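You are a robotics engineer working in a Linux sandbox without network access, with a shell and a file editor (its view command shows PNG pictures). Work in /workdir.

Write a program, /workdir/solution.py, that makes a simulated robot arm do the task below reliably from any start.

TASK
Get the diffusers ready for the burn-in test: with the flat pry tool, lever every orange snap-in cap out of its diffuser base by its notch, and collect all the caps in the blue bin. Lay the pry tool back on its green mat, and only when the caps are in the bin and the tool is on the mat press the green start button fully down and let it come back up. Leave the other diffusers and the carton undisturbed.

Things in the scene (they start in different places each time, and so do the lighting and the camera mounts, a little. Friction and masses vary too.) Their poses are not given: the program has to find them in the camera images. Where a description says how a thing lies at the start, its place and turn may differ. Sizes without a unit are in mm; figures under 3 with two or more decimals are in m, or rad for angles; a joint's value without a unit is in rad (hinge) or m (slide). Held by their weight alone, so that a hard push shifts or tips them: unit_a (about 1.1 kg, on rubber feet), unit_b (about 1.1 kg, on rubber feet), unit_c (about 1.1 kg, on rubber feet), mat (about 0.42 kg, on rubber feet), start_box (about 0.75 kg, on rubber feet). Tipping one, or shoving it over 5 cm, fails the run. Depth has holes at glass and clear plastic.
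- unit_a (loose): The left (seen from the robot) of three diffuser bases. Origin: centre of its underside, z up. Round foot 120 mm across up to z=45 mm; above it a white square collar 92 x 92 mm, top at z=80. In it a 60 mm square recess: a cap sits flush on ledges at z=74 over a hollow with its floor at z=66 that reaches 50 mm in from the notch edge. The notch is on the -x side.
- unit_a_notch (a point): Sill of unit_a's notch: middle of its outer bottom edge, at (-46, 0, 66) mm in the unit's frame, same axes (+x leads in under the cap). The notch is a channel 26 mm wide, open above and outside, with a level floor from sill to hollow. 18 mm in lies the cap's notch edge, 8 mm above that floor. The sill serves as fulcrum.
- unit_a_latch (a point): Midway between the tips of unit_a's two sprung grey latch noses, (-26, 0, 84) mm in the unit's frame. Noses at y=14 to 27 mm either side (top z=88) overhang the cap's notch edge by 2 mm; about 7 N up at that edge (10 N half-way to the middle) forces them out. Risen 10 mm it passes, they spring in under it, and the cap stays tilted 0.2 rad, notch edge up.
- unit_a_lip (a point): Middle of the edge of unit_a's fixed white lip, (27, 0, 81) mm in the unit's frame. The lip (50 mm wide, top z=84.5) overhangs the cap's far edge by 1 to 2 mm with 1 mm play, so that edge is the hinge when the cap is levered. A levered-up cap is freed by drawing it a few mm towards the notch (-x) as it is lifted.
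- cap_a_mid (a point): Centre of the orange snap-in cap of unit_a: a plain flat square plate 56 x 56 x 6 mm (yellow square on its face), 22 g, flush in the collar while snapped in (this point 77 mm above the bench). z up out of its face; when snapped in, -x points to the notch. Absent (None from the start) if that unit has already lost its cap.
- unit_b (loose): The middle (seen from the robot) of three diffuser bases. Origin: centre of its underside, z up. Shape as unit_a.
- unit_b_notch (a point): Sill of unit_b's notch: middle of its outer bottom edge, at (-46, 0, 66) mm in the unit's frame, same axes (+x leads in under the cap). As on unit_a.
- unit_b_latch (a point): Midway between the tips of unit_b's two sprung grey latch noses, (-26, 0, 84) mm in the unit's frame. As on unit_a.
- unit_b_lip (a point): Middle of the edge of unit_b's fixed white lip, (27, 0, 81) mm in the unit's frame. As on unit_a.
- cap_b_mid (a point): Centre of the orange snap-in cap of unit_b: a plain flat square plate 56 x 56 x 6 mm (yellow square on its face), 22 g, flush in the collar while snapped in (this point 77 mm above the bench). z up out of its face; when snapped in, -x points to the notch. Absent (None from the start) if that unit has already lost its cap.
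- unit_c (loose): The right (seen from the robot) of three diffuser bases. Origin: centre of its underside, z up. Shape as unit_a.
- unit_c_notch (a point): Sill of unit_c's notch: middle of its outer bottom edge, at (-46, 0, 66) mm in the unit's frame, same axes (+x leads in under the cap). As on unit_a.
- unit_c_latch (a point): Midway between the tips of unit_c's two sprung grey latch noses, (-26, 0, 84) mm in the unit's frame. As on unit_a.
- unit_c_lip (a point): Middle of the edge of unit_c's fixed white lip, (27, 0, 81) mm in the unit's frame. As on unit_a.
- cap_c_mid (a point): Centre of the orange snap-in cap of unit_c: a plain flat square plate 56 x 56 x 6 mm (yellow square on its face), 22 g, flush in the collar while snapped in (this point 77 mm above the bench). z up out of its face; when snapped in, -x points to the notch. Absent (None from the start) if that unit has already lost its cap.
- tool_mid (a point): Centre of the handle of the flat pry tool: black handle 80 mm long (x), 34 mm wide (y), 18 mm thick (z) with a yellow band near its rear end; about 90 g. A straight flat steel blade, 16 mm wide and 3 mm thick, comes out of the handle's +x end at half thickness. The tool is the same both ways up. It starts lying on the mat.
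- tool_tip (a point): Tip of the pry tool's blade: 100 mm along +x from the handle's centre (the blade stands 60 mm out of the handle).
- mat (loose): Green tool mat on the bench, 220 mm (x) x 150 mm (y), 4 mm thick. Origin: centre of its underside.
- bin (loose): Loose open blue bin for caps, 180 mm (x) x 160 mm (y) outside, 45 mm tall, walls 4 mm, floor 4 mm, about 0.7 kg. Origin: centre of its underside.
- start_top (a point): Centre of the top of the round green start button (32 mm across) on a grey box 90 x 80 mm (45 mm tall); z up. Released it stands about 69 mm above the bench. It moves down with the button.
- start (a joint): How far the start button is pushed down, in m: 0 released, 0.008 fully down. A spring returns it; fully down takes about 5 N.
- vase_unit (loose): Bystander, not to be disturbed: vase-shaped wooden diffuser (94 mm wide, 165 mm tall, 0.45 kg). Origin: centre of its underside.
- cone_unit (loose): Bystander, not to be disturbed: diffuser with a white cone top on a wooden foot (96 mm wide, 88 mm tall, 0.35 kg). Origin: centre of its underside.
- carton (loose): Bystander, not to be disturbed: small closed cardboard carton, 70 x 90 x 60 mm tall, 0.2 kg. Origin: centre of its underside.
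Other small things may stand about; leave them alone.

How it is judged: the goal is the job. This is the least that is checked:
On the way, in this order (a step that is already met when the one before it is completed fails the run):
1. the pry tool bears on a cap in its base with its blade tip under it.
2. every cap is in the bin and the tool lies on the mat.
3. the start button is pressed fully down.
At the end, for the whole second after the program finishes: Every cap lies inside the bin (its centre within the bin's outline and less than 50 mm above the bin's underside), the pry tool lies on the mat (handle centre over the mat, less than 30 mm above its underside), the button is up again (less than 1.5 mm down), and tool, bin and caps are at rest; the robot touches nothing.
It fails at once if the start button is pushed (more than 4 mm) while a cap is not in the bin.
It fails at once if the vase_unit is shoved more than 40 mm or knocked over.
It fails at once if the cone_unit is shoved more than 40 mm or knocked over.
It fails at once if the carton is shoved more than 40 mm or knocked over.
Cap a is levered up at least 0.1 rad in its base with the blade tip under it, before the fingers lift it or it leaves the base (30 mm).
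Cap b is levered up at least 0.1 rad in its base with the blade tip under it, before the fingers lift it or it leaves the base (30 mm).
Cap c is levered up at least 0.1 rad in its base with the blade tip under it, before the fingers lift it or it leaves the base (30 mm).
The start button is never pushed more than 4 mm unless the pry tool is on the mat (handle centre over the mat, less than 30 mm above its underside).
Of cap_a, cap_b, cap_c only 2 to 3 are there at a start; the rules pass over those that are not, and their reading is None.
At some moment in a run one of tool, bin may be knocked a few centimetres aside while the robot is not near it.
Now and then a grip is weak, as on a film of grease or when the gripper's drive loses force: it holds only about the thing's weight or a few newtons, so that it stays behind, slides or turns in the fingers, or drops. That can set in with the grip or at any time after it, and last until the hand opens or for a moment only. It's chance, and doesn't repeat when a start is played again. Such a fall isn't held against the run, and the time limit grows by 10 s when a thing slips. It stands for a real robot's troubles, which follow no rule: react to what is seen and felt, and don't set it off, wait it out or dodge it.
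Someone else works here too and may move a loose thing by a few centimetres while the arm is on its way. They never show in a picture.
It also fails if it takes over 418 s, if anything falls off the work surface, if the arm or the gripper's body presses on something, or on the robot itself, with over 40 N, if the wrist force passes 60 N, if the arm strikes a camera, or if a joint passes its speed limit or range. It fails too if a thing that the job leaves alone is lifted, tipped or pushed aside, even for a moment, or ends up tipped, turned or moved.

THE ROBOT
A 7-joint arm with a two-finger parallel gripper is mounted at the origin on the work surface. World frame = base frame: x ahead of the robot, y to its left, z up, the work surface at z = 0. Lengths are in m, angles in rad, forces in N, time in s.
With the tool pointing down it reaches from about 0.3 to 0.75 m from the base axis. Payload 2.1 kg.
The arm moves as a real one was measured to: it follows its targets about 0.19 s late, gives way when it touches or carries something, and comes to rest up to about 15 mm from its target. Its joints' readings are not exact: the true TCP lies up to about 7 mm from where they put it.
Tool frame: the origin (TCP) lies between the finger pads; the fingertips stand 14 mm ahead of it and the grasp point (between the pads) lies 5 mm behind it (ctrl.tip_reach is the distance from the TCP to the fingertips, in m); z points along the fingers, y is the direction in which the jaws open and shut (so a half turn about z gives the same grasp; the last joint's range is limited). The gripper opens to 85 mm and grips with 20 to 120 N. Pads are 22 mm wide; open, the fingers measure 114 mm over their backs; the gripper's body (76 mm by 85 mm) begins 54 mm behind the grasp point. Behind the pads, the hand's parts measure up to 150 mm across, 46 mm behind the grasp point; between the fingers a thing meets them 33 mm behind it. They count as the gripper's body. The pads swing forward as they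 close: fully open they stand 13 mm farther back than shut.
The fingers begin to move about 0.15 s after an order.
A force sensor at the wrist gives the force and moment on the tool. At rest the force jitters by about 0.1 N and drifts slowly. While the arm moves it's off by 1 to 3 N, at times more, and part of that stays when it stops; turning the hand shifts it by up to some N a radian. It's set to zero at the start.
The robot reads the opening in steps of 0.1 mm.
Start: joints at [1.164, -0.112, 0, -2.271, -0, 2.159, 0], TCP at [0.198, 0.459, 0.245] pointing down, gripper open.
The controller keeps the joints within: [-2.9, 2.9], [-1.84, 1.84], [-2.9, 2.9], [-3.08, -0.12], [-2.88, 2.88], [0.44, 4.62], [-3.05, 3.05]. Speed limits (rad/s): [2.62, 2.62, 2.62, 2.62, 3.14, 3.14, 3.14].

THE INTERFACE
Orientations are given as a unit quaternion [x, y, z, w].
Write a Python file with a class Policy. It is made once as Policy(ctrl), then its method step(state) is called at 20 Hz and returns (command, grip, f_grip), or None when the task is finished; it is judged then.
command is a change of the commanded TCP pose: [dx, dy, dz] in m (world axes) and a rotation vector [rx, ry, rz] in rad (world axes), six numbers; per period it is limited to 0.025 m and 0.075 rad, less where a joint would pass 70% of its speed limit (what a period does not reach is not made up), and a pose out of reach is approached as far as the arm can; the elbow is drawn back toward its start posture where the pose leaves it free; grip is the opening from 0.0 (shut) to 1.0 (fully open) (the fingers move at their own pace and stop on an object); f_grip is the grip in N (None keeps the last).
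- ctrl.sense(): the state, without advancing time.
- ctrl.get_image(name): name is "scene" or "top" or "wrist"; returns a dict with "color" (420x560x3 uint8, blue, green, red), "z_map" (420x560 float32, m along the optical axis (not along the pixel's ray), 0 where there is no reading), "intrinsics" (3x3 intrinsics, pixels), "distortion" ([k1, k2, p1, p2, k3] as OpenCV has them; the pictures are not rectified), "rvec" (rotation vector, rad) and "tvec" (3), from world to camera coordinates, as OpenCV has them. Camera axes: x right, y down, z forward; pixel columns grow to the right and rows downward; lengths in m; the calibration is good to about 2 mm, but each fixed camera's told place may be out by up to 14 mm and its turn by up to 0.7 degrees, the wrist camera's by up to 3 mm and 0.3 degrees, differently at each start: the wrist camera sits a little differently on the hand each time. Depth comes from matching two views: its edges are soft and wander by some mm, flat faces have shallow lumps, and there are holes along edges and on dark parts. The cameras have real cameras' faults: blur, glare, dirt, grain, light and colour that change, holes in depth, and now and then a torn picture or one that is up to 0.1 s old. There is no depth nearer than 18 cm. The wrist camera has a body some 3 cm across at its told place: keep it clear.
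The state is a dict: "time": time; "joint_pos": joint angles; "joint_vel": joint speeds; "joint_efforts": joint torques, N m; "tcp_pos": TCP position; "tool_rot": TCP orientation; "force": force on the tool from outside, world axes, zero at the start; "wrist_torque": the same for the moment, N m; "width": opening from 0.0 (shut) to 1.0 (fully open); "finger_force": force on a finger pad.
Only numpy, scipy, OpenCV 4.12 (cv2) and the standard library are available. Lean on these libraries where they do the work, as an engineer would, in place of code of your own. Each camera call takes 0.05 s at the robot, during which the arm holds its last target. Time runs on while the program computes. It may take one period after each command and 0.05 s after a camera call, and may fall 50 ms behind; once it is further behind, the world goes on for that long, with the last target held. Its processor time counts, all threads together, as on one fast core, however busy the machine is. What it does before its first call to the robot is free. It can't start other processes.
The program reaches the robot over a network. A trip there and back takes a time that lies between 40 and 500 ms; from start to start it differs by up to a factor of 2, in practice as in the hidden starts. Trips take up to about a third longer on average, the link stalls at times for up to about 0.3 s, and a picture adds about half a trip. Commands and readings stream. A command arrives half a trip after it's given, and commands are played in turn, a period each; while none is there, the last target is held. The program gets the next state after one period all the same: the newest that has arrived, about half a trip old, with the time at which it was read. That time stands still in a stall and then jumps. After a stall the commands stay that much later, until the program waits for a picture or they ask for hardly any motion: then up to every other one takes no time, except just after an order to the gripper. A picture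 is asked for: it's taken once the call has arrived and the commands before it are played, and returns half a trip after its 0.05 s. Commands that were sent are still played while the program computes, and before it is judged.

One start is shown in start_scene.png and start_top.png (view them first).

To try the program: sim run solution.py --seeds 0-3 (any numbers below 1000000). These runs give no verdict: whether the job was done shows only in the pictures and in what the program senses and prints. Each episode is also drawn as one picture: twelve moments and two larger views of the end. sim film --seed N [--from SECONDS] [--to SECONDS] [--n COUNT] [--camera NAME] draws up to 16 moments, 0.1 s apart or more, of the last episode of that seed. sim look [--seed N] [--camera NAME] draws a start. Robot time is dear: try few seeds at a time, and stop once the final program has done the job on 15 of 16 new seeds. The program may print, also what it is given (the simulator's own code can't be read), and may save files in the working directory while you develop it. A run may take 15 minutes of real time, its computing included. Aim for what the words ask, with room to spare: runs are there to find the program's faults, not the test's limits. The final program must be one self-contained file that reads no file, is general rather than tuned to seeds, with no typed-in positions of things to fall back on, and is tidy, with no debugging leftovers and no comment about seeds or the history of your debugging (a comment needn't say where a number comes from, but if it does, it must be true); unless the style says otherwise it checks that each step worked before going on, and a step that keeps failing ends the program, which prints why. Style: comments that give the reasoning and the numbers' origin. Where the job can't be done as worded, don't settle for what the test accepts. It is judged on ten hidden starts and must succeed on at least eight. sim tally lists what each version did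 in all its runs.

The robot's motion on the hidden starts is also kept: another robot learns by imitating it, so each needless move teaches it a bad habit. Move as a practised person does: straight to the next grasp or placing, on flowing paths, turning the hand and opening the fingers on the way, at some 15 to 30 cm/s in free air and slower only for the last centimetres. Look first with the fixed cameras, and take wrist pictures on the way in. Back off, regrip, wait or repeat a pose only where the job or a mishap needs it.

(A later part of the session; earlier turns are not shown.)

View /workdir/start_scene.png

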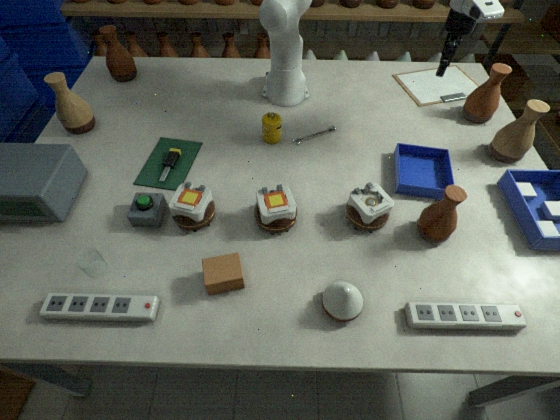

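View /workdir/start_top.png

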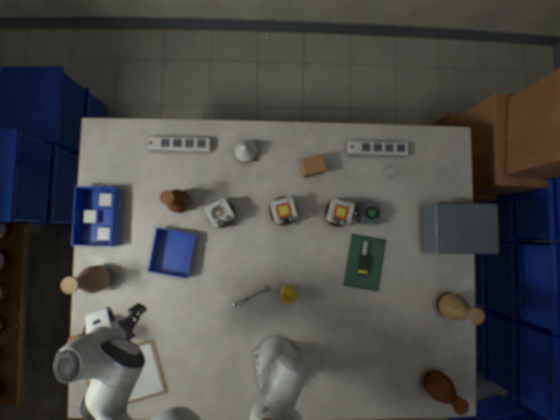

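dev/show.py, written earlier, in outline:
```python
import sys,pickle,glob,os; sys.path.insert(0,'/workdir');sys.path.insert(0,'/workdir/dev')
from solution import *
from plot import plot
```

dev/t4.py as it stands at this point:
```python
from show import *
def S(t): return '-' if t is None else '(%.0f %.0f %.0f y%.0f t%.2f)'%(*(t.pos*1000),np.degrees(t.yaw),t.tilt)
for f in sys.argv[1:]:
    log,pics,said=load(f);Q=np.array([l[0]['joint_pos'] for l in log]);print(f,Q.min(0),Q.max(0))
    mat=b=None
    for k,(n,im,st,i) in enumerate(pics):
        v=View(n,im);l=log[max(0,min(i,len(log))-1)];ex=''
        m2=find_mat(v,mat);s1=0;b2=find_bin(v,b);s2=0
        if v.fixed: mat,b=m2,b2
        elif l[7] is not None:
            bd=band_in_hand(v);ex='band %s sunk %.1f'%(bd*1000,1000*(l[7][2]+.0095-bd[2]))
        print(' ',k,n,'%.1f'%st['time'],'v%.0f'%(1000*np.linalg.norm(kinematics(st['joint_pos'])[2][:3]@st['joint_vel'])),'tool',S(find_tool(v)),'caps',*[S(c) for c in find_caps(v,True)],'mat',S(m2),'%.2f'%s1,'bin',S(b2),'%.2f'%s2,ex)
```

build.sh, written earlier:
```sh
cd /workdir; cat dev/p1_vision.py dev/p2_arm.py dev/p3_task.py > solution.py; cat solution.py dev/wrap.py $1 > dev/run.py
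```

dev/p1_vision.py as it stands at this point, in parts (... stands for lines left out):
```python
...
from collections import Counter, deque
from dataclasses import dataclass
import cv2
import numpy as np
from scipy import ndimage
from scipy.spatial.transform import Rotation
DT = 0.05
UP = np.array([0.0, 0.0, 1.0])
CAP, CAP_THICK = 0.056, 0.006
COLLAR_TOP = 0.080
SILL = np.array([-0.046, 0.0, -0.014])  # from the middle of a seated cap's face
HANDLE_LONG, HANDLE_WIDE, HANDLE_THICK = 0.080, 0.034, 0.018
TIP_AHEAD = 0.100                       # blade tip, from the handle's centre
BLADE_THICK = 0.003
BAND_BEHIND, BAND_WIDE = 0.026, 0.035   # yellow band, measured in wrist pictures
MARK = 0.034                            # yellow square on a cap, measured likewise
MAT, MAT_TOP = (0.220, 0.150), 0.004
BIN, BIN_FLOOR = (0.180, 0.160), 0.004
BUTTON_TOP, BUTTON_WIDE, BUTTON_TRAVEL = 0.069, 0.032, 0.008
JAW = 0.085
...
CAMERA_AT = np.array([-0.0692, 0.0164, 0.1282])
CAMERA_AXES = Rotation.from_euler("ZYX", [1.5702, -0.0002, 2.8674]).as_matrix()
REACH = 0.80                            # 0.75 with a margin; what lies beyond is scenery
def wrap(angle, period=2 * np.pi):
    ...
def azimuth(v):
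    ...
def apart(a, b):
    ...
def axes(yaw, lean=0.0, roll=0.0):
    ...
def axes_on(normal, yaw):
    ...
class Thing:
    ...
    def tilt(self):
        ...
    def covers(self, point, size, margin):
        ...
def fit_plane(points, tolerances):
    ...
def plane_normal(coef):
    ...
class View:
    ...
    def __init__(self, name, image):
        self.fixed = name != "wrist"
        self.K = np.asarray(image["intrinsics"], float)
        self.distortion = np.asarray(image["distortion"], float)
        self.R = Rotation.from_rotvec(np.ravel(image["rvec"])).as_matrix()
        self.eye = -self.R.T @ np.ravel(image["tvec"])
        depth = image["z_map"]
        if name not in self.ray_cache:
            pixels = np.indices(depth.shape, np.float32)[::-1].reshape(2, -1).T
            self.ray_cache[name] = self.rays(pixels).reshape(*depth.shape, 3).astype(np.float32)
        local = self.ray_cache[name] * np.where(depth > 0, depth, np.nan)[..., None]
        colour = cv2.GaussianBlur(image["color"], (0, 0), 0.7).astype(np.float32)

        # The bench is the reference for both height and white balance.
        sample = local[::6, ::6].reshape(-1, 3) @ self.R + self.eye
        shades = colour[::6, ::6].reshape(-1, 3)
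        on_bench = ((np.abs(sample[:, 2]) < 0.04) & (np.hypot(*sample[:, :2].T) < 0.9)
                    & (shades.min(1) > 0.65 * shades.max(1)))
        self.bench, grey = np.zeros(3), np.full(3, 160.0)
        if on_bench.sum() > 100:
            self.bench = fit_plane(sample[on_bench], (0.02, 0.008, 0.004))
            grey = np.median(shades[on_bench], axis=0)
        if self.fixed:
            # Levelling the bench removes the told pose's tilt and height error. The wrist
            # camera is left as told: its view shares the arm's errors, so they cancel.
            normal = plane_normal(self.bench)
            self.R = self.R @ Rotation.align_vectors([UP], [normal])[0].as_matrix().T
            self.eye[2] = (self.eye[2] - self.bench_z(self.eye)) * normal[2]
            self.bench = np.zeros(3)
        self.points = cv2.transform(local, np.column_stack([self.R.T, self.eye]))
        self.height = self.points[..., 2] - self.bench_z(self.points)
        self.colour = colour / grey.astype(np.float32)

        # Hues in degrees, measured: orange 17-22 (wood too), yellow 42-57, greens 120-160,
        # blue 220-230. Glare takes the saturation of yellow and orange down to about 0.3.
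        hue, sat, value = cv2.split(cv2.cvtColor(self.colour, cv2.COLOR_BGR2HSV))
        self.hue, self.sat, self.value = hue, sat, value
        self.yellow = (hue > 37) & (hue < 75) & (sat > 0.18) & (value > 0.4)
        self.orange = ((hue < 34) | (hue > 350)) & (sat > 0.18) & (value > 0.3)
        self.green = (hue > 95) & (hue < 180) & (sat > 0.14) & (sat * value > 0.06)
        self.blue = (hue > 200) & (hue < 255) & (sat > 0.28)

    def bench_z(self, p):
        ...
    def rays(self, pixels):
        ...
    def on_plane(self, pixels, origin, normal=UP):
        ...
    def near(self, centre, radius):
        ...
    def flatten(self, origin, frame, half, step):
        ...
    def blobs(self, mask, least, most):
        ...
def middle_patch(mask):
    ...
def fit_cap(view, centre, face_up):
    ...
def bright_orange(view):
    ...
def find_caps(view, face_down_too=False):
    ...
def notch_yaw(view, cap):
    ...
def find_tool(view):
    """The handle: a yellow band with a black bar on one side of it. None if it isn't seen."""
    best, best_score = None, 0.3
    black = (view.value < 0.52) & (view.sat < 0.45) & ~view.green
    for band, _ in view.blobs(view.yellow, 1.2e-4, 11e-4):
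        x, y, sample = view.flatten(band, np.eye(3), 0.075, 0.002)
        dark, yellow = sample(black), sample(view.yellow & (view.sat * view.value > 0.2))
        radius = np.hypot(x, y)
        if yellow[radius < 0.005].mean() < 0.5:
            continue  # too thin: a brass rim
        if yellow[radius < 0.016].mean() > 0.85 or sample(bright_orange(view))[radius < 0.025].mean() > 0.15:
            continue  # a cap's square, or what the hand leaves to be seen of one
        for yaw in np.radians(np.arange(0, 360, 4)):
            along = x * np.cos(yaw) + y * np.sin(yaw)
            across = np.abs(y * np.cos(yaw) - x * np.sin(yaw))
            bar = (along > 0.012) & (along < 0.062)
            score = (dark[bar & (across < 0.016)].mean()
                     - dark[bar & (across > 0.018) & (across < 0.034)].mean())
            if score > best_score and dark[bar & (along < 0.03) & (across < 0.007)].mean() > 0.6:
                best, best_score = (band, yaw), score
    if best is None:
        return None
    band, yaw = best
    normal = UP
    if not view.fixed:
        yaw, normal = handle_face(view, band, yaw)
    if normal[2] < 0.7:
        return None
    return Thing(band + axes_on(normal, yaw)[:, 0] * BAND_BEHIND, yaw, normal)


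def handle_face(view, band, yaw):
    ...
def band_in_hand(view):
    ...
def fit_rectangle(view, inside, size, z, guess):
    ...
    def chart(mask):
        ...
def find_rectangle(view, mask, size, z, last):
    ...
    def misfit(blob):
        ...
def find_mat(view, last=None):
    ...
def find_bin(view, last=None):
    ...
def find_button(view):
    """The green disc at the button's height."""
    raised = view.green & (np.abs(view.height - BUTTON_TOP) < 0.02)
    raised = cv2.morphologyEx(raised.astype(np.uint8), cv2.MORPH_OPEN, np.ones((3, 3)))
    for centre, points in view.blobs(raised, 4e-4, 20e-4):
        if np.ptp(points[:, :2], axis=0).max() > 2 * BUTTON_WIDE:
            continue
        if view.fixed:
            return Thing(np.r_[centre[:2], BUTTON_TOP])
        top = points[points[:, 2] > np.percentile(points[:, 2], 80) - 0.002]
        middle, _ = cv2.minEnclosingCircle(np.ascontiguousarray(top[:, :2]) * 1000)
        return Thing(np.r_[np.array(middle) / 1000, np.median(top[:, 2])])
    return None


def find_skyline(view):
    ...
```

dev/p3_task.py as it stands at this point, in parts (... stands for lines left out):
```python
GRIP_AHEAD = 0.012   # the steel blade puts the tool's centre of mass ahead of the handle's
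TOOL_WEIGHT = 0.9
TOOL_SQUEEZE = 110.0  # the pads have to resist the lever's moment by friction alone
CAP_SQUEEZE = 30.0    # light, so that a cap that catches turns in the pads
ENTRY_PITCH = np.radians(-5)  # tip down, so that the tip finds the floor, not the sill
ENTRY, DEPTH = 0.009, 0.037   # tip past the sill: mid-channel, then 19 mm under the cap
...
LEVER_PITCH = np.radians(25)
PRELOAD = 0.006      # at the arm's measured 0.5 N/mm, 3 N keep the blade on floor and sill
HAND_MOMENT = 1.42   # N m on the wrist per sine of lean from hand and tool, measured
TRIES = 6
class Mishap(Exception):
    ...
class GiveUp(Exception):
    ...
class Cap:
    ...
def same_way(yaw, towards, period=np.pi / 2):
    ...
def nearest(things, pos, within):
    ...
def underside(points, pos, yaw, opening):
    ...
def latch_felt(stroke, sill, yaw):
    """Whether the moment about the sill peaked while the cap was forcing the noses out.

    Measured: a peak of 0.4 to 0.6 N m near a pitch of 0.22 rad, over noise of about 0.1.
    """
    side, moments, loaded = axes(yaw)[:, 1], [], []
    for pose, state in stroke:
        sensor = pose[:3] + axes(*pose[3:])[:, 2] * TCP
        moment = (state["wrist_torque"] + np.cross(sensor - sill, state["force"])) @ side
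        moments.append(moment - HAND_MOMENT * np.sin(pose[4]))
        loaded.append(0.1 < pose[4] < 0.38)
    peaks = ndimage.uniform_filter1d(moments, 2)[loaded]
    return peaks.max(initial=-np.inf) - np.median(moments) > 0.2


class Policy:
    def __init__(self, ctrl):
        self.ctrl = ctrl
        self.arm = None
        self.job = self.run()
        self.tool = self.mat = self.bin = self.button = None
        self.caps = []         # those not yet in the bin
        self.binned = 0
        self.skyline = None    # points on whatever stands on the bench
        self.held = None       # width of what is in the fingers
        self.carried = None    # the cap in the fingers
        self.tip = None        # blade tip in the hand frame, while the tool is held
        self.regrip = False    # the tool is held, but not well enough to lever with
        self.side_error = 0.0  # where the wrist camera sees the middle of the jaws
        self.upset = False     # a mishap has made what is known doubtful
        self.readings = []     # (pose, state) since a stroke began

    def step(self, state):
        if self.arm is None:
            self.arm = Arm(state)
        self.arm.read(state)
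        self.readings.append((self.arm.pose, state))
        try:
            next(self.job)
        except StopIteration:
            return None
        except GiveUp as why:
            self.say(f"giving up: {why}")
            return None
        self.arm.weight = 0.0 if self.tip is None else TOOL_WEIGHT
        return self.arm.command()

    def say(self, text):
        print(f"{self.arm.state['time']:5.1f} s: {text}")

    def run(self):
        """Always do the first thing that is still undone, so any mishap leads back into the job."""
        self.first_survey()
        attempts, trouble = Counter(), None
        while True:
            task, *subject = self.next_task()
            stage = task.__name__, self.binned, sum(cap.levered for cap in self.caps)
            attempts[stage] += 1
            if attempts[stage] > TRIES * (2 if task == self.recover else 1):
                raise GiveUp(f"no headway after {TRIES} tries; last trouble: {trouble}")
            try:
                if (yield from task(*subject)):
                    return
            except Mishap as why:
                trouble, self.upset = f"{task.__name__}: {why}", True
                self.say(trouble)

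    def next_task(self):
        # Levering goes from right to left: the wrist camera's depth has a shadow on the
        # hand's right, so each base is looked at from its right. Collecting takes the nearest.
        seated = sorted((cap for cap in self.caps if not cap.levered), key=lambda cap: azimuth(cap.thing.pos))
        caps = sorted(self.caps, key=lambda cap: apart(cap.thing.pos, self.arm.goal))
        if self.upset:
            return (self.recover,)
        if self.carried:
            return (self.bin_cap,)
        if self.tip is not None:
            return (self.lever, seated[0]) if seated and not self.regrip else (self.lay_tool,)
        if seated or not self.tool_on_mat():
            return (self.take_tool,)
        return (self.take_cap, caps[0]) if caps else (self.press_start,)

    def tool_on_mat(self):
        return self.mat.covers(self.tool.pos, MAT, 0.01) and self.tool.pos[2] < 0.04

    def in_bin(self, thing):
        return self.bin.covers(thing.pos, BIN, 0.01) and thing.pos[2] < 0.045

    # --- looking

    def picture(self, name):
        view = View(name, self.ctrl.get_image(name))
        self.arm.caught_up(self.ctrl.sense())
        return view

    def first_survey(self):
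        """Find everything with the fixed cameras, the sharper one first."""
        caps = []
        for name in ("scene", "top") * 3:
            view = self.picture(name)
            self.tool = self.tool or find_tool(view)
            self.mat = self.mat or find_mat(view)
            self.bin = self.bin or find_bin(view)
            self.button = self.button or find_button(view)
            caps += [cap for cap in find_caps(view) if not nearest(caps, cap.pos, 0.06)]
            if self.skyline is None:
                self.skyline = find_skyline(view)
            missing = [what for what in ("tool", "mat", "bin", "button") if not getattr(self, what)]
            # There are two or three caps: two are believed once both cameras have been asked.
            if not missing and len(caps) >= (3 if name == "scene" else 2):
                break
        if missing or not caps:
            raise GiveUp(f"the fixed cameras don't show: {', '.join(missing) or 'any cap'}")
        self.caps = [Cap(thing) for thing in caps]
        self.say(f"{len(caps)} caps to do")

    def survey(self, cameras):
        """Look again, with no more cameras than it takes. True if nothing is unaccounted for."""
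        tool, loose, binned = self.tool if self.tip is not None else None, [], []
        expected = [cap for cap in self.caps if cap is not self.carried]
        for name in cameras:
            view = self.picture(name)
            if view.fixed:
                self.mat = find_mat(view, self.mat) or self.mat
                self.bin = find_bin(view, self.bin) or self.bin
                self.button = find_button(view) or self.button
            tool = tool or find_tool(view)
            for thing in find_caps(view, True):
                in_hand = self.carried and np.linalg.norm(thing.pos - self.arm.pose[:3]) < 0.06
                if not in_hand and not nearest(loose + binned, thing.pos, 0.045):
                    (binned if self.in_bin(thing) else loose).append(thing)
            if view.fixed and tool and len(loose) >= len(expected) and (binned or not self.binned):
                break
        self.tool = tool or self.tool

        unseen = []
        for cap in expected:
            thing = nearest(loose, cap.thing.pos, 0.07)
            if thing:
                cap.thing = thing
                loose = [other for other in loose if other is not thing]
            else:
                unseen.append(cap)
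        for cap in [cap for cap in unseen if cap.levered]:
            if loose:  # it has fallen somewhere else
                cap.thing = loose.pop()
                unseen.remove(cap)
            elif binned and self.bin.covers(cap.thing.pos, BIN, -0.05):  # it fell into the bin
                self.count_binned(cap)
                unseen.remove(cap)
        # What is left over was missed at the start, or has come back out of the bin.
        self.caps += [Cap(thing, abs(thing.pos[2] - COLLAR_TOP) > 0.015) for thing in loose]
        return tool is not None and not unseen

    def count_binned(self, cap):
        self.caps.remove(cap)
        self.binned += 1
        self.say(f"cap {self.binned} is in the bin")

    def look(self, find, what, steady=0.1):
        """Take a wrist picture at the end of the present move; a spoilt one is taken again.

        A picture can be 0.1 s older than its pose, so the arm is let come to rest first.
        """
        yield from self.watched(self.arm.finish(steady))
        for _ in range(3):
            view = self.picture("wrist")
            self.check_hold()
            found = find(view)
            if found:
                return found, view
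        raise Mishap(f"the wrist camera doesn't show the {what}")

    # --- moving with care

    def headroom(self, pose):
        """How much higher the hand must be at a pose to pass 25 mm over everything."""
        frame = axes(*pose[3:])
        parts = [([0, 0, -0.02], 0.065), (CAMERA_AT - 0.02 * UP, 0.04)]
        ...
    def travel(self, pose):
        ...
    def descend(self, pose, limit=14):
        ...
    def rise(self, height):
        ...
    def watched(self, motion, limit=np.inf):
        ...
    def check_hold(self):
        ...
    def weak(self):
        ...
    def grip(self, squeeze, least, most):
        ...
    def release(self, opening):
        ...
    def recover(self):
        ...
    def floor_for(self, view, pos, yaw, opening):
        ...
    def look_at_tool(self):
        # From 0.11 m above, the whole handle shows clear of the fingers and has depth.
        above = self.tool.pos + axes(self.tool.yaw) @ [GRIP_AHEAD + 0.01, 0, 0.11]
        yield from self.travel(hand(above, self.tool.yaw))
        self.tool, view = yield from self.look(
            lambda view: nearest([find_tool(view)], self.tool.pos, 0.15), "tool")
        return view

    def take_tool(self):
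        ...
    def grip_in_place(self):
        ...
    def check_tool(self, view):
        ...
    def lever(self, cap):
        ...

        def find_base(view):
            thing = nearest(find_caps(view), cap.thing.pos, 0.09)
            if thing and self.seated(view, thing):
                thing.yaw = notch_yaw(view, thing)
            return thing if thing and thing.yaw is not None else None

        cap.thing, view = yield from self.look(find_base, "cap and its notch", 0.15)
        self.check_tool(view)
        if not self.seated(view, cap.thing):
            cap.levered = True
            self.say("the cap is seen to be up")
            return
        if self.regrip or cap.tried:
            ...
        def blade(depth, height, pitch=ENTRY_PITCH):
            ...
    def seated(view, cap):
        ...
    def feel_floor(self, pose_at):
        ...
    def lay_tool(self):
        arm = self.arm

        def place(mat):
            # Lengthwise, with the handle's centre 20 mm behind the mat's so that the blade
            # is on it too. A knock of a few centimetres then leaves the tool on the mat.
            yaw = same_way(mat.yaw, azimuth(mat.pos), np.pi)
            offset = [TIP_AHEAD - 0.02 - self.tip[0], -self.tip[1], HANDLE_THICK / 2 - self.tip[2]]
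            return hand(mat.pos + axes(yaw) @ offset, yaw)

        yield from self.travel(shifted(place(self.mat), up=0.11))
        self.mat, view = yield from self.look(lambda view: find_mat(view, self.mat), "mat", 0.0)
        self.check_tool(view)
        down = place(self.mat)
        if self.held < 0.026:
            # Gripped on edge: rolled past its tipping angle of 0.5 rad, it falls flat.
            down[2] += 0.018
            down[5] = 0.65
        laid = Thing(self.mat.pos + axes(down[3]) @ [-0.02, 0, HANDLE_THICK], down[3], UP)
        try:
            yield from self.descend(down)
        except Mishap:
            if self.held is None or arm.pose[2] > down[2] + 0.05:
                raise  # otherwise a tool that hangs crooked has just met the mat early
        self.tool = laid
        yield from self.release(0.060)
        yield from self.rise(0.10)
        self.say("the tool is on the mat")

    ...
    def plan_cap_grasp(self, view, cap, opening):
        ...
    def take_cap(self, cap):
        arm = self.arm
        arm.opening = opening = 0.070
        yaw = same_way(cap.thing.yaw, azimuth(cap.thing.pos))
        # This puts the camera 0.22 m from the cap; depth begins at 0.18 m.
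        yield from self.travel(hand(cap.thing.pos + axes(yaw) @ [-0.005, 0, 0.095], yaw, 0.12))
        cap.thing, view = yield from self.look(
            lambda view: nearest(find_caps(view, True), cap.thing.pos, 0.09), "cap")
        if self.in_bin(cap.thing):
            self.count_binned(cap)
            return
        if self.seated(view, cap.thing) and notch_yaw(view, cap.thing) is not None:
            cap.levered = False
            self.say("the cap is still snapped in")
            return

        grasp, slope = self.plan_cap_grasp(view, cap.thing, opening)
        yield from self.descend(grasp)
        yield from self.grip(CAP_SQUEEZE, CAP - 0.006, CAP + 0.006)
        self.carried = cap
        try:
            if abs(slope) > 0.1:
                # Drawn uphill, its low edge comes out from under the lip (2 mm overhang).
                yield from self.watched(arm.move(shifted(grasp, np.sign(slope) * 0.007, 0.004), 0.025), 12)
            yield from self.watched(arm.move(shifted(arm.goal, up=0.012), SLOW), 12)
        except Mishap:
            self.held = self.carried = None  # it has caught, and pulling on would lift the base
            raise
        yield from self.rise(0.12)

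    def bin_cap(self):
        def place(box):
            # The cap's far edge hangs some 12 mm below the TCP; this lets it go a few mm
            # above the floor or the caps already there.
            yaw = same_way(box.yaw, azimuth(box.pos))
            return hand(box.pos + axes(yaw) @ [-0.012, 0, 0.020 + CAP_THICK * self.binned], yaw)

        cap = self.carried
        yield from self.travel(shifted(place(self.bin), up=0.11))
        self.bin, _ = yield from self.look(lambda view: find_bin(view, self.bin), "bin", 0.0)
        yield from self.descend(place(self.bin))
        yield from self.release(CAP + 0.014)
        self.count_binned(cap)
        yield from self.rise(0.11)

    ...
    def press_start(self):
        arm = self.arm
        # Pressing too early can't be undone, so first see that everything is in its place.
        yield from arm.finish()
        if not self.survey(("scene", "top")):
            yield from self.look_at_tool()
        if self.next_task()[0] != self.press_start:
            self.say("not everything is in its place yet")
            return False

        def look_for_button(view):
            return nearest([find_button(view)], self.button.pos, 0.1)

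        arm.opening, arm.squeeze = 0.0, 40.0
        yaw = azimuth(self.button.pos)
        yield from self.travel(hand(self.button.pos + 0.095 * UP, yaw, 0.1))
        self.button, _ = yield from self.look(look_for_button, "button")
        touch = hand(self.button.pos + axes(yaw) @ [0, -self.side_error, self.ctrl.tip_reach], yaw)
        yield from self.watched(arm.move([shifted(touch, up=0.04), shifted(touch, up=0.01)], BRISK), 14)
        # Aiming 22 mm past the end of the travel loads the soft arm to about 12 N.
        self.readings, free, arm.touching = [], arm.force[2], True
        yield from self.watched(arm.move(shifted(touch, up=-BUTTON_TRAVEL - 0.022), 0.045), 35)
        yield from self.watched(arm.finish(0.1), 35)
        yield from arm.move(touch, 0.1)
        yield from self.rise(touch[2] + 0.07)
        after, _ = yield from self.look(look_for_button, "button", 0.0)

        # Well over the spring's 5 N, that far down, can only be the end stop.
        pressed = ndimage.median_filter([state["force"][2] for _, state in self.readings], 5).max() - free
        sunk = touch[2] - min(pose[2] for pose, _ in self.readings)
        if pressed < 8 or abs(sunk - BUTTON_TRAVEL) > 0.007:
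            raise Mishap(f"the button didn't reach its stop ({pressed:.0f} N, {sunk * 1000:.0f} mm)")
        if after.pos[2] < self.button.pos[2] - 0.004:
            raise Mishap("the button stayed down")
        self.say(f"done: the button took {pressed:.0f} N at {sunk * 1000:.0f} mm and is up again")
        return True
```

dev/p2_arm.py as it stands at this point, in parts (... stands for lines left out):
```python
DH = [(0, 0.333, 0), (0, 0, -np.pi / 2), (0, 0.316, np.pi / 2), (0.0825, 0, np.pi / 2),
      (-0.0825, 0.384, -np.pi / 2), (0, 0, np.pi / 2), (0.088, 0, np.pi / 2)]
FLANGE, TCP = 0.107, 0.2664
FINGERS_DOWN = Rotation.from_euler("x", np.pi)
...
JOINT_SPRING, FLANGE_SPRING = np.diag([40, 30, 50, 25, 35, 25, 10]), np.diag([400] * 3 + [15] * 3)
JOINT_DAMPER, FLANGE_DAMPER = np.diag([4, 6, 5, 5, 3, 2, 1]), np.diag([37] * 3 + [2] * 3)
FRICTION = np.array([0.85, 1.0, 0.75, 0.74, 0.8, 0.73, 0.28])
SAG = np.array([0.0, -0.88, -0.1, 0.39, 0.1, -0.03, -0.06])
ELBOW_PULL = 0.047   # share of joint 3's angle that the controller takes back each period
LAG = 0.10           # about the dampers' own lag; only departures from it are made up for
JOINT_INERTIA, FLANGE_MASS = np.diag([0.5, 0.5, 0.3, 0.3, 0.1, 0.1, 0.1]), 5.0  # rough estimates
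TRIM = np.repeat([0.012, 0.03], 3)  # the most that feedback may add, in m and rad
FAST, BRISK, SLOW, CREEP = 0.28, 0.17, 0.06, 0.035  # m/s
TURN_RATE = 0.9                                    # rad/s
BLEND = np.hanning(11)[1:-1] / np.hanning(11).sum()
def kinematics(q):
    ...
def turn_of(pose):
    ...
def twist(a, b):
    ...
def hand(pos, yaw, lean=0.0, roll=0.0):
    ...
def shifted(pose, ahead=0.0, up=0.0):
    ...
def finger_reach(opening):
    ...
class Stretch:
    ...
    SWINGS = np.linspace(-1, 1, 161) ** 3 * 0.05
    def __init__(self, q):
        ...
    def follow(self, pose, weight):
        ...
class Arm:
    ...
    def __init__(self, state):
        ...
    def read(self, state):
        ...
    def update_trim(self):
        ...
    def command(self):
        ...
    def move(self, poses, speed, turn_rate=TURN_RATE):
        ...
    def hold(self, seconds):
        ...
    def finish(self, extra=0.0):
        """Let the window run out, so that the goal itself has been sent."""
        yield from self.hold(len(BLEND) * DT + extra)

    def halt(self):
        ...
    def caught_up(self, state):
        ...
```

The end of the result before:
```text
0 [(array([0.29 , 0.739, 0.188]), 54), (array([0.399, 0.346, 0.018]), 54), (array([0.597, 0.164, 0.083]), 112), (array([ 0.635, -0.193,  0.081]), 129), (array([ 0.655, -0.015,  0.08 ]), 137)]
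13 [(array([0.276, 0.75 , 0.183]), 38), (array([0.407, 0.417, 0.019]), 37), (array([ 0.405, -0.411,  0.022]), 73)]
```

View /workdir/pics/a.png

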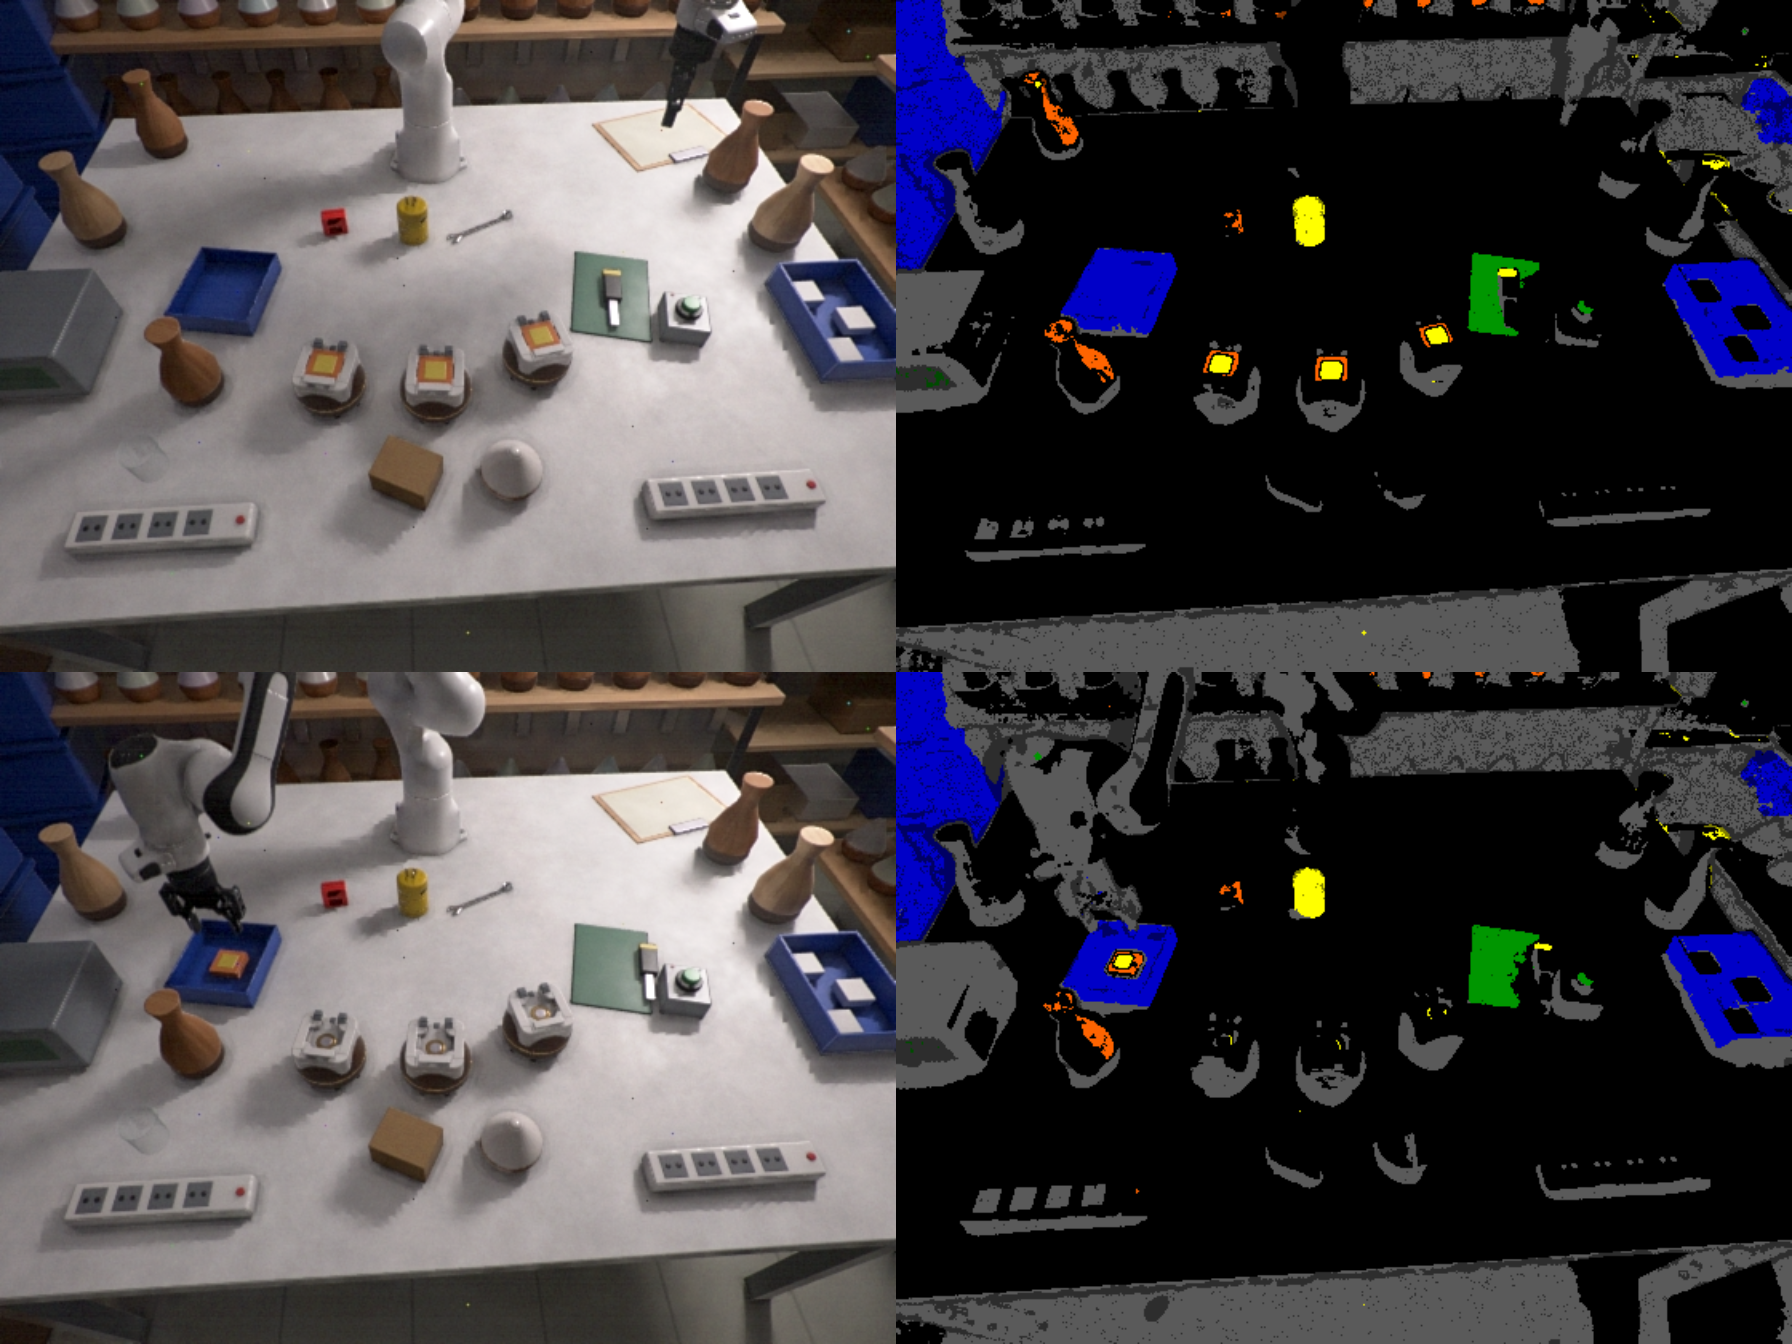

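```bash
cd /workdir; cat > dev/t6.py <<'E'
from show import *
log,pics,said=load('13687')
for k,pts in((0,dict(band=(382,170),handle=(382,180),matL=(366,182),matR=(399,190),btn=(431,189),bench=(415,170))),(13,dict(band=(404,171),handle=(405,182),matL=(385,185)))):
    v=View(*pics[k][:2])
    for n,(x,y) in pts.items(): print(n,v.colour[y,x],v.hue[y,x].round(),v.sat[y,x].round(2))
# false green on the bench
for f in sorted(glob.glob('data/r_*')):
    log,pics,said=pickle.load(open(f,'rb'));o=[]
    for p in pics[:3]+pics[-3:]:
        v=View(*p[:2]);b,g,r=cv2.split(v.colour);m=(abs(v.height)<.01)&(v.value>.65)&(v.sat<.2)&(apart(v.points.transpose(2,0,1),[0,0])<.75)
        o.append('%s %.3f'%(p[0][0],np.percentile((g-(r*2+b)/3)[m],99)))
    print(f,*o)
E
python3 dev/t6.py
```

```text
band [0.9184 1.2838 1.3484] 51.0 0.32
handle [0.7415 0.7365 0.7355] 230.0 0.01
matL [0.7687 0.8649 0.6903] 147.0 0.2
matR [1.102  1.1554 1.0258] 155.0 0.11
btn [1.4218 1.5338 1.3613] 141.0 0.11
bench [1.5306 1.527  1.4968] 186.0 0.02
band [0.9634 1.2439 1.2907] 51.0 0.25
handle [0.878  0.8841 0.8837] 64.0 0.01
matL [0.8171 0.8963 0.7616] 145.0 0.15
data/r_222660_5797.pkl s 0.014 t 0.010 w 0.013 w 0.026 s 0.006 w 0.026
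data/r_223010_8055.pkl s 0.008 t 0.017 w 0.008 s 0.004 w 0.006 w 0.003
data/r_223014_8054.pkl s 0.031 t 0.029 w 0.002 s 0.017 w 0.011 w 0.008
data/r_223016_8049.pkl s 0.014 t 0.010 w 0.013 s 0.007 w 0.015 w 0.021
data/r_223039_8051.pkl s 0.016 w 0.005 w 0.004 s 0.007 w 0.002 w 0.003
data/r_223481_13689.pkl s 0.018 t 0.014 w 0.006 s 0.011 w 0.009 w 0.011
data/r_223498_13686.pkl s 0.024 w 0.008 w 0.016 s 0.023 w 0.008 w 0.007
data/r_223498_13687.pkl s 0.124 t 0.031 w 0.009 t 0.024 w 0.008 w 0.007
data/r_223539_13690.pkl s 0.007 w 0.003 w 0.005 s 0.010 w 0.005 w 0.005
```

```bash
cd /workdir; python3 - <<'E'
def rep(a,b):
    global s
    assert s.count(a)==1,(s.count(a),a); s=s.replace(a,b)
s=open('dev/p1_vision.py').read()
rep("""        # blue 220-230. Glare takes the saturation of yellow and orange down to about 0.3.
""","""        # blue 220-230. Glare adds white: it takes saturation down to 0.1-0.3 but leaves the
        # mat's excess of green at 0.1 or more, against 0.03 at most on the bench.
""")
rep("""        self.green = (hue > 95) & (hue < 180) & (sat > 0.14) & (sat * value > 0.06)
        self.blue = (hue > 200) & (hue < 255) & (sat > 0.28)
""","""        self.greenness = self.colour @ np.float32([-1 / 3, 1, -2 / 3])
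        self.green = (hue > 95) & (hue < 180) & (self.greenness > np.minimum(0.055, 0.15 * value))
        self.blue = (hue > 200) & (hue < 255) & ((sat > 0.28) | (sat * value > 0.18))
""")
rep("""    black = (view.value < 0.52) & (view.sat < 0.45) & ~view.green
""","""    neutral = (view.sat < 0.45) & ~view.green
""")
rep("""        dark, yellow = sample(black), sample(""","""        yellow = sample(""")
rep("""        for yaw in np.radians(np.arange(0, 360, 4)):""","""        # The band's blue channel shows how much glare brightens the black beside it.
        glare = np.median(sample(view.colour[..., 0])[radius < 0.005])
        dark = sample(neutral & (view.value < max(0.52, glare)))
        for yaw in np.radians(np.arange(0, 360, 4)):""")
rep("""    raised = view.green & (np.abs(""","""    raised = view.green & (view.greenness > 0.09) & (np.abs(""")
open('dev/p1_vision.py','w').write(s)

s=open('dev/p3_task.py').read()
rep("""            if view.fixed:
                self.mat = find_mat(view, self.mat) or self.mat
                self.bin = find_bin(view, self.bin) or self.bin
                self.button = find_button(view) or self.button
            tool = tool or find_tool(view)
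""","""            if view.fixed:
                self.bin = find_bin(view, self.bin) or self.bin
                self.button = find_button(view) or self.button
            # The cameras disagree by up to 20 mm, so tool and mat come from the same picture.
            fresh = None if tool else find_tool(view)
            if fresh or (view.fixed and self.tip is not None):
                self.mat = find_mat(view, self.mat) or self.mat
            tool = tool or fresh
""")
rep("MAT, 0.01)","MAT, 0.02)")
a=s.index("    def look(self");b=s.index("    # --- moving with care")
s=s[:a]+'''    def look(self, find, what, at, steady=0.1):
        """Take a wrist picture at the end of the present move, and find something in it.

        A picture can be 0.1 s older than its pose, so the arm comes to rest first. A spoilt
        one is taken again; after that glare is suspected and the camera swings round the place.
        """
        arm = self.arm
        for attempt in range(4):
            if attempt == 2:
                swing = -0.3 if arm.goal[4] > 0.2 else 0.3
                turn = axes(arm.goal[3], swing) @ axes(arm.goal[3]).T
                pos = at + turn @ (arm.goal[:3] - at) + 0.02 * UP
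                yield from self.travel(np.r_[pos, arm.goal[3:] + [0, swing, 0]])
            if attempt in (0, 2):
                yield from self.watched(arm.finish(steady))
            view = self.picture("wrist")
            self.check_hold()
            found = find(view)
            if found:
                return found, view
        raise Mishap(f"the wrist camera doesn't show the {what}")

'''+s[b:]
rep('0.15), "tool")','0.15), "tool", self.tool.pos)')
rep('"cap and its notch", 0.15)','"cap and its notch", cap.thing.pos, 0.15)')
rep('"mat", 0.0)','"mat", self.mat.pos, 0.0)')
rep('0.09), "cap")','0.09), "cap", cap.thing.pos)')
rep('"bin", 0.0)','"bin", self.bin.pos, 0.0)')
rep('"button", 0.0)','"button", self.button.pos, 0.0)')
a=s.index("        # Pressing too early");b=s.index("        touch = hand(self.button")
s=s[:a]+'''        arm.opening, arm.squeeze = 0.0, 40.0
        yaw = azimuth(self.button.pos)
        above = hand(self.button.pos + 0.095 * UP, yaw, 0.1)
        yield from self.travel(above)
        yield from arm.finish()
        # Pressing too early can't be undone, so everything is checked at the last moment.
        if not self.survey(("scene", "top", "wrist")):
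            view = yield from self.look_at_tool()
            self.mat = find_mat(view, self.mat) or self.mat
            if self.tool_on_mat():
                yield from self.travel(above)
        if self.next_task()[0] != self.press_start:
            self.say("not everything is in its place yet")
            return False

        def look_for_button(view):
            return nearest([find_button(view)], self.button.pos, 0.1)

        self.button, _ = yield from self.look(look_for_button, "button", self.button.pos, 0.0)
'''+s[b:]
open('dev/p3_task.py','w').write(s)
s=open('dev/p2_arm.py').read()
rep("""        yield from self.hold(len(BLEND) * DT + extra)
""","""        while not np.allclose(self.past[-2], self.goal, rtol=0, atol=1e-9):
            yield
        yield from self.hold(extra)
""")
open('dev/p2_arm.py','w').write(s)
E
cat > dev/drops.py <<'E'

_Q=Policy
class Policy(_Q):
    """Opens the fingers for a moment at random times, as a drop."""
    def __init__(s,c):
        _Q.__init__(s,c); s.rng=np.random.default_rng(_os.getpid()); s.left={'tool':1,'cap':2}; s.n=0; s.at=None; s.open=0
    def inject(s,out):
        kind='tool' if s.tip is not None else 'cap' if s.carried else None
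        if s.open: s.open-=1; return out[0],s.w,out[2]
        if kind is None: s.at=None; return out
        if s.at is None: s.n=0; s.at=s.rng.integers(10,300) if kind=='tool' else s.rng.integers(8,55)
        s.n+=1
        if s.n==s.at and s.left[kind]:
            s.left[kind]-=1; s.open=4; s.w=(s.held+.008)/.085; s.say('INJECT drop %s at %s'%(kind,np.round(s.arm.wanted,3)))
        return out
E
sh dev/build.sh dev/drops.py; python3 dev/t4.py 13687 8051| cut -c1-200; time sim run dev/run.py --seeds 9-12
```

```text
13687 [-0.6893 -0.3637 -0.5997 -2.8813 -0.3326  2.159  -0.7518] [ 1.164   0.6738  0.4131 -1.6007  0.4864  3.3307  0.9235]
  0 scene 0.3 v0 tool (424 340 18 y348 t0.00) caps (597 164 83 y12 t0.00) (634 -193 81 y-9 t0.00) (655 -15 80 y-7 t0.00) mat (441 337 4 y168 t0.00) 0.00 bin (406 -412 4 y171 t0.00) 0.00 
  1 top 0.8 v0 tool (419 345 20 y344 t0.00) caps (646 -8 80 y-7 t0.00) (624 -185 82 y-10 t0.00) (586 170 80 y16 t0.00) mat (434 346 4 y168 t0.00) 0.00 bin (399 -407 4 y171 t0.00) 0.00 
  2 wrist 3.7 v9 tool (431 343 28 y349 t0.01) caps mat (445 339 11 y165 t0.00) 0.00 bin - 0.00 
  3 wrist 9.4 v4 tool - caps (630 -192 85 y-12 t0.01) mat - 0.00 bin (413 -422 9 y81 t0.00) 0.00 band [-40.8405   1.6202   1.6466] sunk -0.7
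  4 wrist 17.5 v4 tool - caps (653 -15 85 y-5 t0.01) mat - 0.00 bin - 0.00 band [-40.8912   1.4979   1.5733] sunk -0.7
  5 wrist 25.5 v4 tool - caps (595 165 85 y11 t0.01) mat - 0.00 bin - 0.00 band [-40.9831   1.6251   2.3451] sunk -1.4
  6 wrist 33.2 v22 tool - caps mat (445 339 10 y165 t0.00) 0.00 bin - 0.00 band [-41.3923   1.6325   3.6973] sunk -2.8
  7 wrist 38.2 v5 tool - caps (654 -18 90 y-6 t0.18) (631 -195 92 y-12 t0.17) mat - 0.00 bin - 0.00 
  8 wrist 43.2 v11 tool - caps mat - 0.00 bin (398 -411 10 y171 t0.00) 0.00 
  9 wrist 48.3 v4 tool - caps (598 161 89 y13 t0.18) (655 -19 92 y-6 t0.18) mat - 0.00 bin - 0.00 
  10 wrist 53.5 v18 tool - caps (399 -410 16 y-10 t0.01) mat - 0.00 bin (398 -411 10 y171 t0.00) 0.00 
  11 wrist 58.6 v6 tool - caps (598 162 91 y11 t0.18) mat (444 336 9 y165 t0.00) 0.00 bin - 0.00 
  12 wrist 64.0 v11 tool - caps (398 -411 22 y-10 t0.01) mat - 0.00 bin (398 -411 9 y171 t0.00) 0.00 
  13 scene 66.6 v32 tool (431 406 19 y336 t0.00) caps (405 -412 22 y-12 t0.00) mat (437 338 4 y168 t0.00) 0.00 bin (406 -412 4 y171 t0.00) 0.00 
  14 top 67.1 v0 tool (430 412 22 y344 t0.00) caps mat (434 346 4 y168 t0.00) 0.00 bin - 0.00 
  15 wrist 71.4 v7 tool (441 412 27 y347 t0.02) caps mat (445 339 12 y165 t0.00) 0.00 bin - 0.00 
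  16 wrist 74.8 v28 tool (441 412 28 y347 t0.02) caps mat (445 339 12 y165 t0.00) 0.00 bin - 0.00 
8051 [-0.5737 -0.4205 -0.6648 -2.8434 -0.6415  2.1587 -1.0924] [ 1.164   0.7474  0.3643 -1.4488  0.233   3.3279  1.008 ]
  0 scene 0.3 v0 tool (322 -341 21 y4 t0.00) caps (578 267 81 y15 t0.00) (572 -214 80 y-26 t0.00) (624 34 81 y-14 t0.00) mat (334 -346 4 y6 t0.00) 0.00 bin (372 338 4 y18 t0.00) 0.00 
  1 wrist 4.9 v4 tool (326 -346 26 y7 t0.01) caps mat (339 -354 9 y6 t0.00) 0.00 bin - 0.00 
  2 wrist 9.9 v0 tool - caps (577 -219 86 y-27 t0.02) mat (339 -354 12 y6 t0.00) 0.00 bin - 0.00 band [-36.5895   0.6541  -3.0561] sunk 2.4
  3 wrist 18.4 v2 tool - caps (629 30 86 y-14 t0.01) (578 -217 91 y-26 t0.16) mat - 0.00 bin - 0.00 band [-36.4672   0.6515  -3.1214] sunk 2.4
  4 wrist 26.9 v7 tool - caps (629 33 91 y-14 t0.15) (583 265 86 y15 t0.01) mat - 0.00 bin (379 332 9 y24 t0.00) 0.00 band [-36.4179   0.7654  -3.1258] sunk 2.4
  5 wrist 37.2 v10 tool - caps mat (339 -354 9 y6 t0.00) 0.00 bin - 0.00 band [-36.7829   0.5968  -1.8098] sunk 1.1
  6 wrist 41.9 v2 tool - caps (578 -221 91 y-27 t0.18) mat (339 -354 12 y6 t0.00) 0.00 bin - 0.00 
  7 wrist 48.2 v12 tool - caps mat - 0.00 bin (397 325 9 y18 t0.00) 0.00 
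  8 wrist 52.7 v1 tool - caps (631 29 91 y-14 t0.17) mat - 0.00 bin - 0.00 
  9 wrist 58.4 v2 tool - caps (364 348 15 y20 t0.02) mat - 0.00 bin (362 368 8 y18 t0.00) 0.00 
  10 wrist 62.4 v0 tool - caps (586 264 91 y14 t0.18) mat - 0.00 bin (366 369 8 y18 t0.00) 0.00 
  11 wrist 67.5 v4 tool - caps (360 368 21 y14 t0.01) mat - 0.00 bin (362 368 9 y18 t0.00) 0.00 
  12 scene 70.1 v16 tool (311 -351 19 y4 t0.00) caps (342 364 18 y26 t0.00) mat (334 -346 4 y6 t0.00) 0.00 bin (357 371 4 y18 t0.00) 0.00 
  13 wrist 74.1 v6 tool - caps mat - 0.00 bin - 0.00 
  14 wrist 79.4 v5 tool - caps mat - 0.00 bin - 0.00 
seed 9: stopped at 132.76 s: the program stopped with an error, or used up its computing time (132.76 s, 0.53 s of it while the program computed)
  peaks (forces smoothed over 0.04 s; joint_speed as a share of its limit): {'wrist_N': 9.3, 'joint_speed': 0.47}; upsets: ['bin knocked at 39.2 s', 'bin was moved 22 mm at 63.9 s']
  printed:
    Traceback (most recent call last):
      File "/workdir/dev/run.py", line 1288, in step
        f='/workdir/data/r_%d_%d.pkl'%(_tm.time()%1e6,_os.getpid()); _pk.dump((s.log,s.pics,s.said),open(f,'wb')); print(f); return None
                                                                     ~~~~~~~~^^^^^^^^^^^^^^^^^^^^^^^^^^^^^^^^^^^^
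    OSError: [Errno 27] File too large
      0.4 s: 3 caps to do
      7.0 s: the tool is in hand
     14.8 s: levered, floor -1.8
     19.4 s: INJECT drop tool at [ 0.479 -0.02   0.078  0.066 -0.064  0.   ]
     22.1 s: levered, floor -2.0
     26.3 s: the tool has to be gripped afresh
     31.0 s: the tool is on the mat
     34.5 s: the tool is in hand
     45.6 s: levered, floor -1.3
     50.5 s: the tool is on the mat
     55.8 s: INJECT drop cap at [ 0.599 -0.057  0.139 -0.08   0.     0.   ]
     56.7 s: bin_cap: it slipped out of the fingers
     62.6 s: INJECT drop cap at [0.612 0.255 0.111 0.524 0.    0.   ]
     63.6 s: bin_cap: it slipped out of the fingers
     73.5 s: cap 1 is in the bin
     83.0 s: cap 2 is in the bin
     88.8 s: take_cap: no firm grip (50 mm, 0 N)
     97.1 s: take_cap: no firm grip (50 mm, 0 N)
    105.4 s: take_cap: no firm grip (48 mm, 0 N)
    113.7 s: take_cap: no firm grip (43 mm, 0 N)
    122.0 s: take_cap: no firm grip (48 mm, 0 N)
    130.5 s: take_cap: no firm grip (41 mm, 0 N)
    132.6 s: giving up: no headway after 6 tries; last trouble: take_cap: no firm grip (41 mm, 0 N)
seed 10: ran (94.67 s, 0.68 s of it while the program computed)
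  peaks (forces smoothed over 0.04 s; joint_speed as a share of its limit): {'wrist_N': 10.83, 'joint_speed': 0.47}; upsets: ['tool knocked at 44.3 s']
  printed:
      0.9 s: 2 caps to do
      5.5 s: the tool is in hand
     14.4 s: levered, floor -1.0
     17.9 s: INJECT drop tool at [ 0.538  0.144  0.082  0.375 -0.087  0.   ]
     18.7 s: lever: it slipped out of the fingers
     24.3 s: the tool is in hand
     27.7 s: the tool is on the mat
     31.4 s: the tool is in hand
     39.5 s: levered, floor -0.7
     43.0 s: the tool is on the mat
     48.8 s: INJECT drop cap at [ 0.536 -0.126  0.136 -0.511  0.     0.   ]
     49.7 s: bin_cap: it slipped out of the fingers
     57.2 s: take_cap: no firm grip (50 mm, 0 N)
     65.6 s: take_cap: no firm grip (48 mm, 0 N)
     74.0 s: take_cap: no firm grip (46 mm, 0 N)
     82.4 s: take_cap: no firm grip (46 mm, 0 N)
     90.9 s: take_cap: no firm grip (45 mm, 0 N)
     93.1 s: giving up: no headway after 6 tries; last trouble: take_cap: no firm grip (45 mm, 0 N)
    /workdir/data/r_223839_20386.pkl
seed 11: ran (82.54 s, 0.44 s of it while the program computed)
  peaks (forces smoothed over 0.04 s; joint_speed as a share of its limit): {'wrist_N': 16.23, 'joint_speed': 0.47}; upsets: ['bin knocked at 23.2 s']
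  printed:
      1.1 s: 2 caps to do
      7.8 s: the tool is in hand
     12.8 s: INJECT drop tool at [ 0.462 -0.033  0.079 -0.063 -0.087  0.   ]
     13.7 s: lever: it slipped out of the fingers
     19.3 s: the tool is in hand
     23.2 s: the tool is on the mat
     26.8 s: the grip has gone weak, so the tool is set back
     31.9 s: the tool is in hand
     39.8 s: levered, floor -1.5
     47.6 s: levered, floor -0.9
     52.7 s: the tool is on the mat
     59.7 s: INJECT drop cap at [0.448 0.407 0.134 1.28  0.    0.   ]
     60.6 s: bin_cap: it slipped out of the fingers
     63.1 s: cap 1 is in the bin
     69.4 s: INJECT drop cap at [0.494 0.413 0.14  1.225 0.    0.   ]
     70.4 s: bin_cap: it slipped out of the fingers
     72.9 s: cap 2 is in the bin
     80.9 s: done: the button took 15 N at 8 mm and is up again
    /workdir/data/r_223824_20388.pkl
seed 12: ran (83.54 s, 0.47 s of it while the program computed)
  peaks (forces smoothed over 0.04 s; joint_speed as a share of its limit): {'wrist_N': 16.11, 'joint_speed': 0.38}; upsets: ['tool knocked at 41.3 s']
  printed:
      0.9 s: 2 caps to do
      7.4 s: the tool is in hand
     14.5 s: INJECT drop tool at [ 0.512 -0.06   0.051  0.117  0.4    0.   ]
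     15.8 s: levered, floor -1.9
     17.9 s: the tool has to be gripped afresh
     22.6 s: the tool is on the mat
     25.9 s: the tool is in hand
     34.9 s: levered, floor -0.3
     40.0 s: the tool is on the mat
     44.7 s: INJECT drop cap at [ 0.591 -0.053  0.099  0.174  0.     0.   ]
     45.6 s: bin_cap: it slipped out of the fingers
     51.0 s: INJECT drop cap at [0.598 0.265 0.097 0.398 0.    0.   ]
     52.0 s: bin_cap: it slipped out of the fingers
     63.1 s: cap 1 is in the bin
     74.1 s: cap 2 is in the bin
     82.0 s: done: the button took 15 N at 9 mm and is up again
    /workdir/data/r_223826_20389.pkl
seed 9 drawn, picture: /workdir/pics/film_21_9.png
seed 10 drawn, picture: /workdir/pics/film_21_10.png
seed 11 drawn, picture: /workdir/pics/film_21_11.png
seed 12 drawn, picture: /workdir/pics/film_21_12.png
4 run

real	3m31.287s
user	0m0.029s
sys	0m0.001s
```

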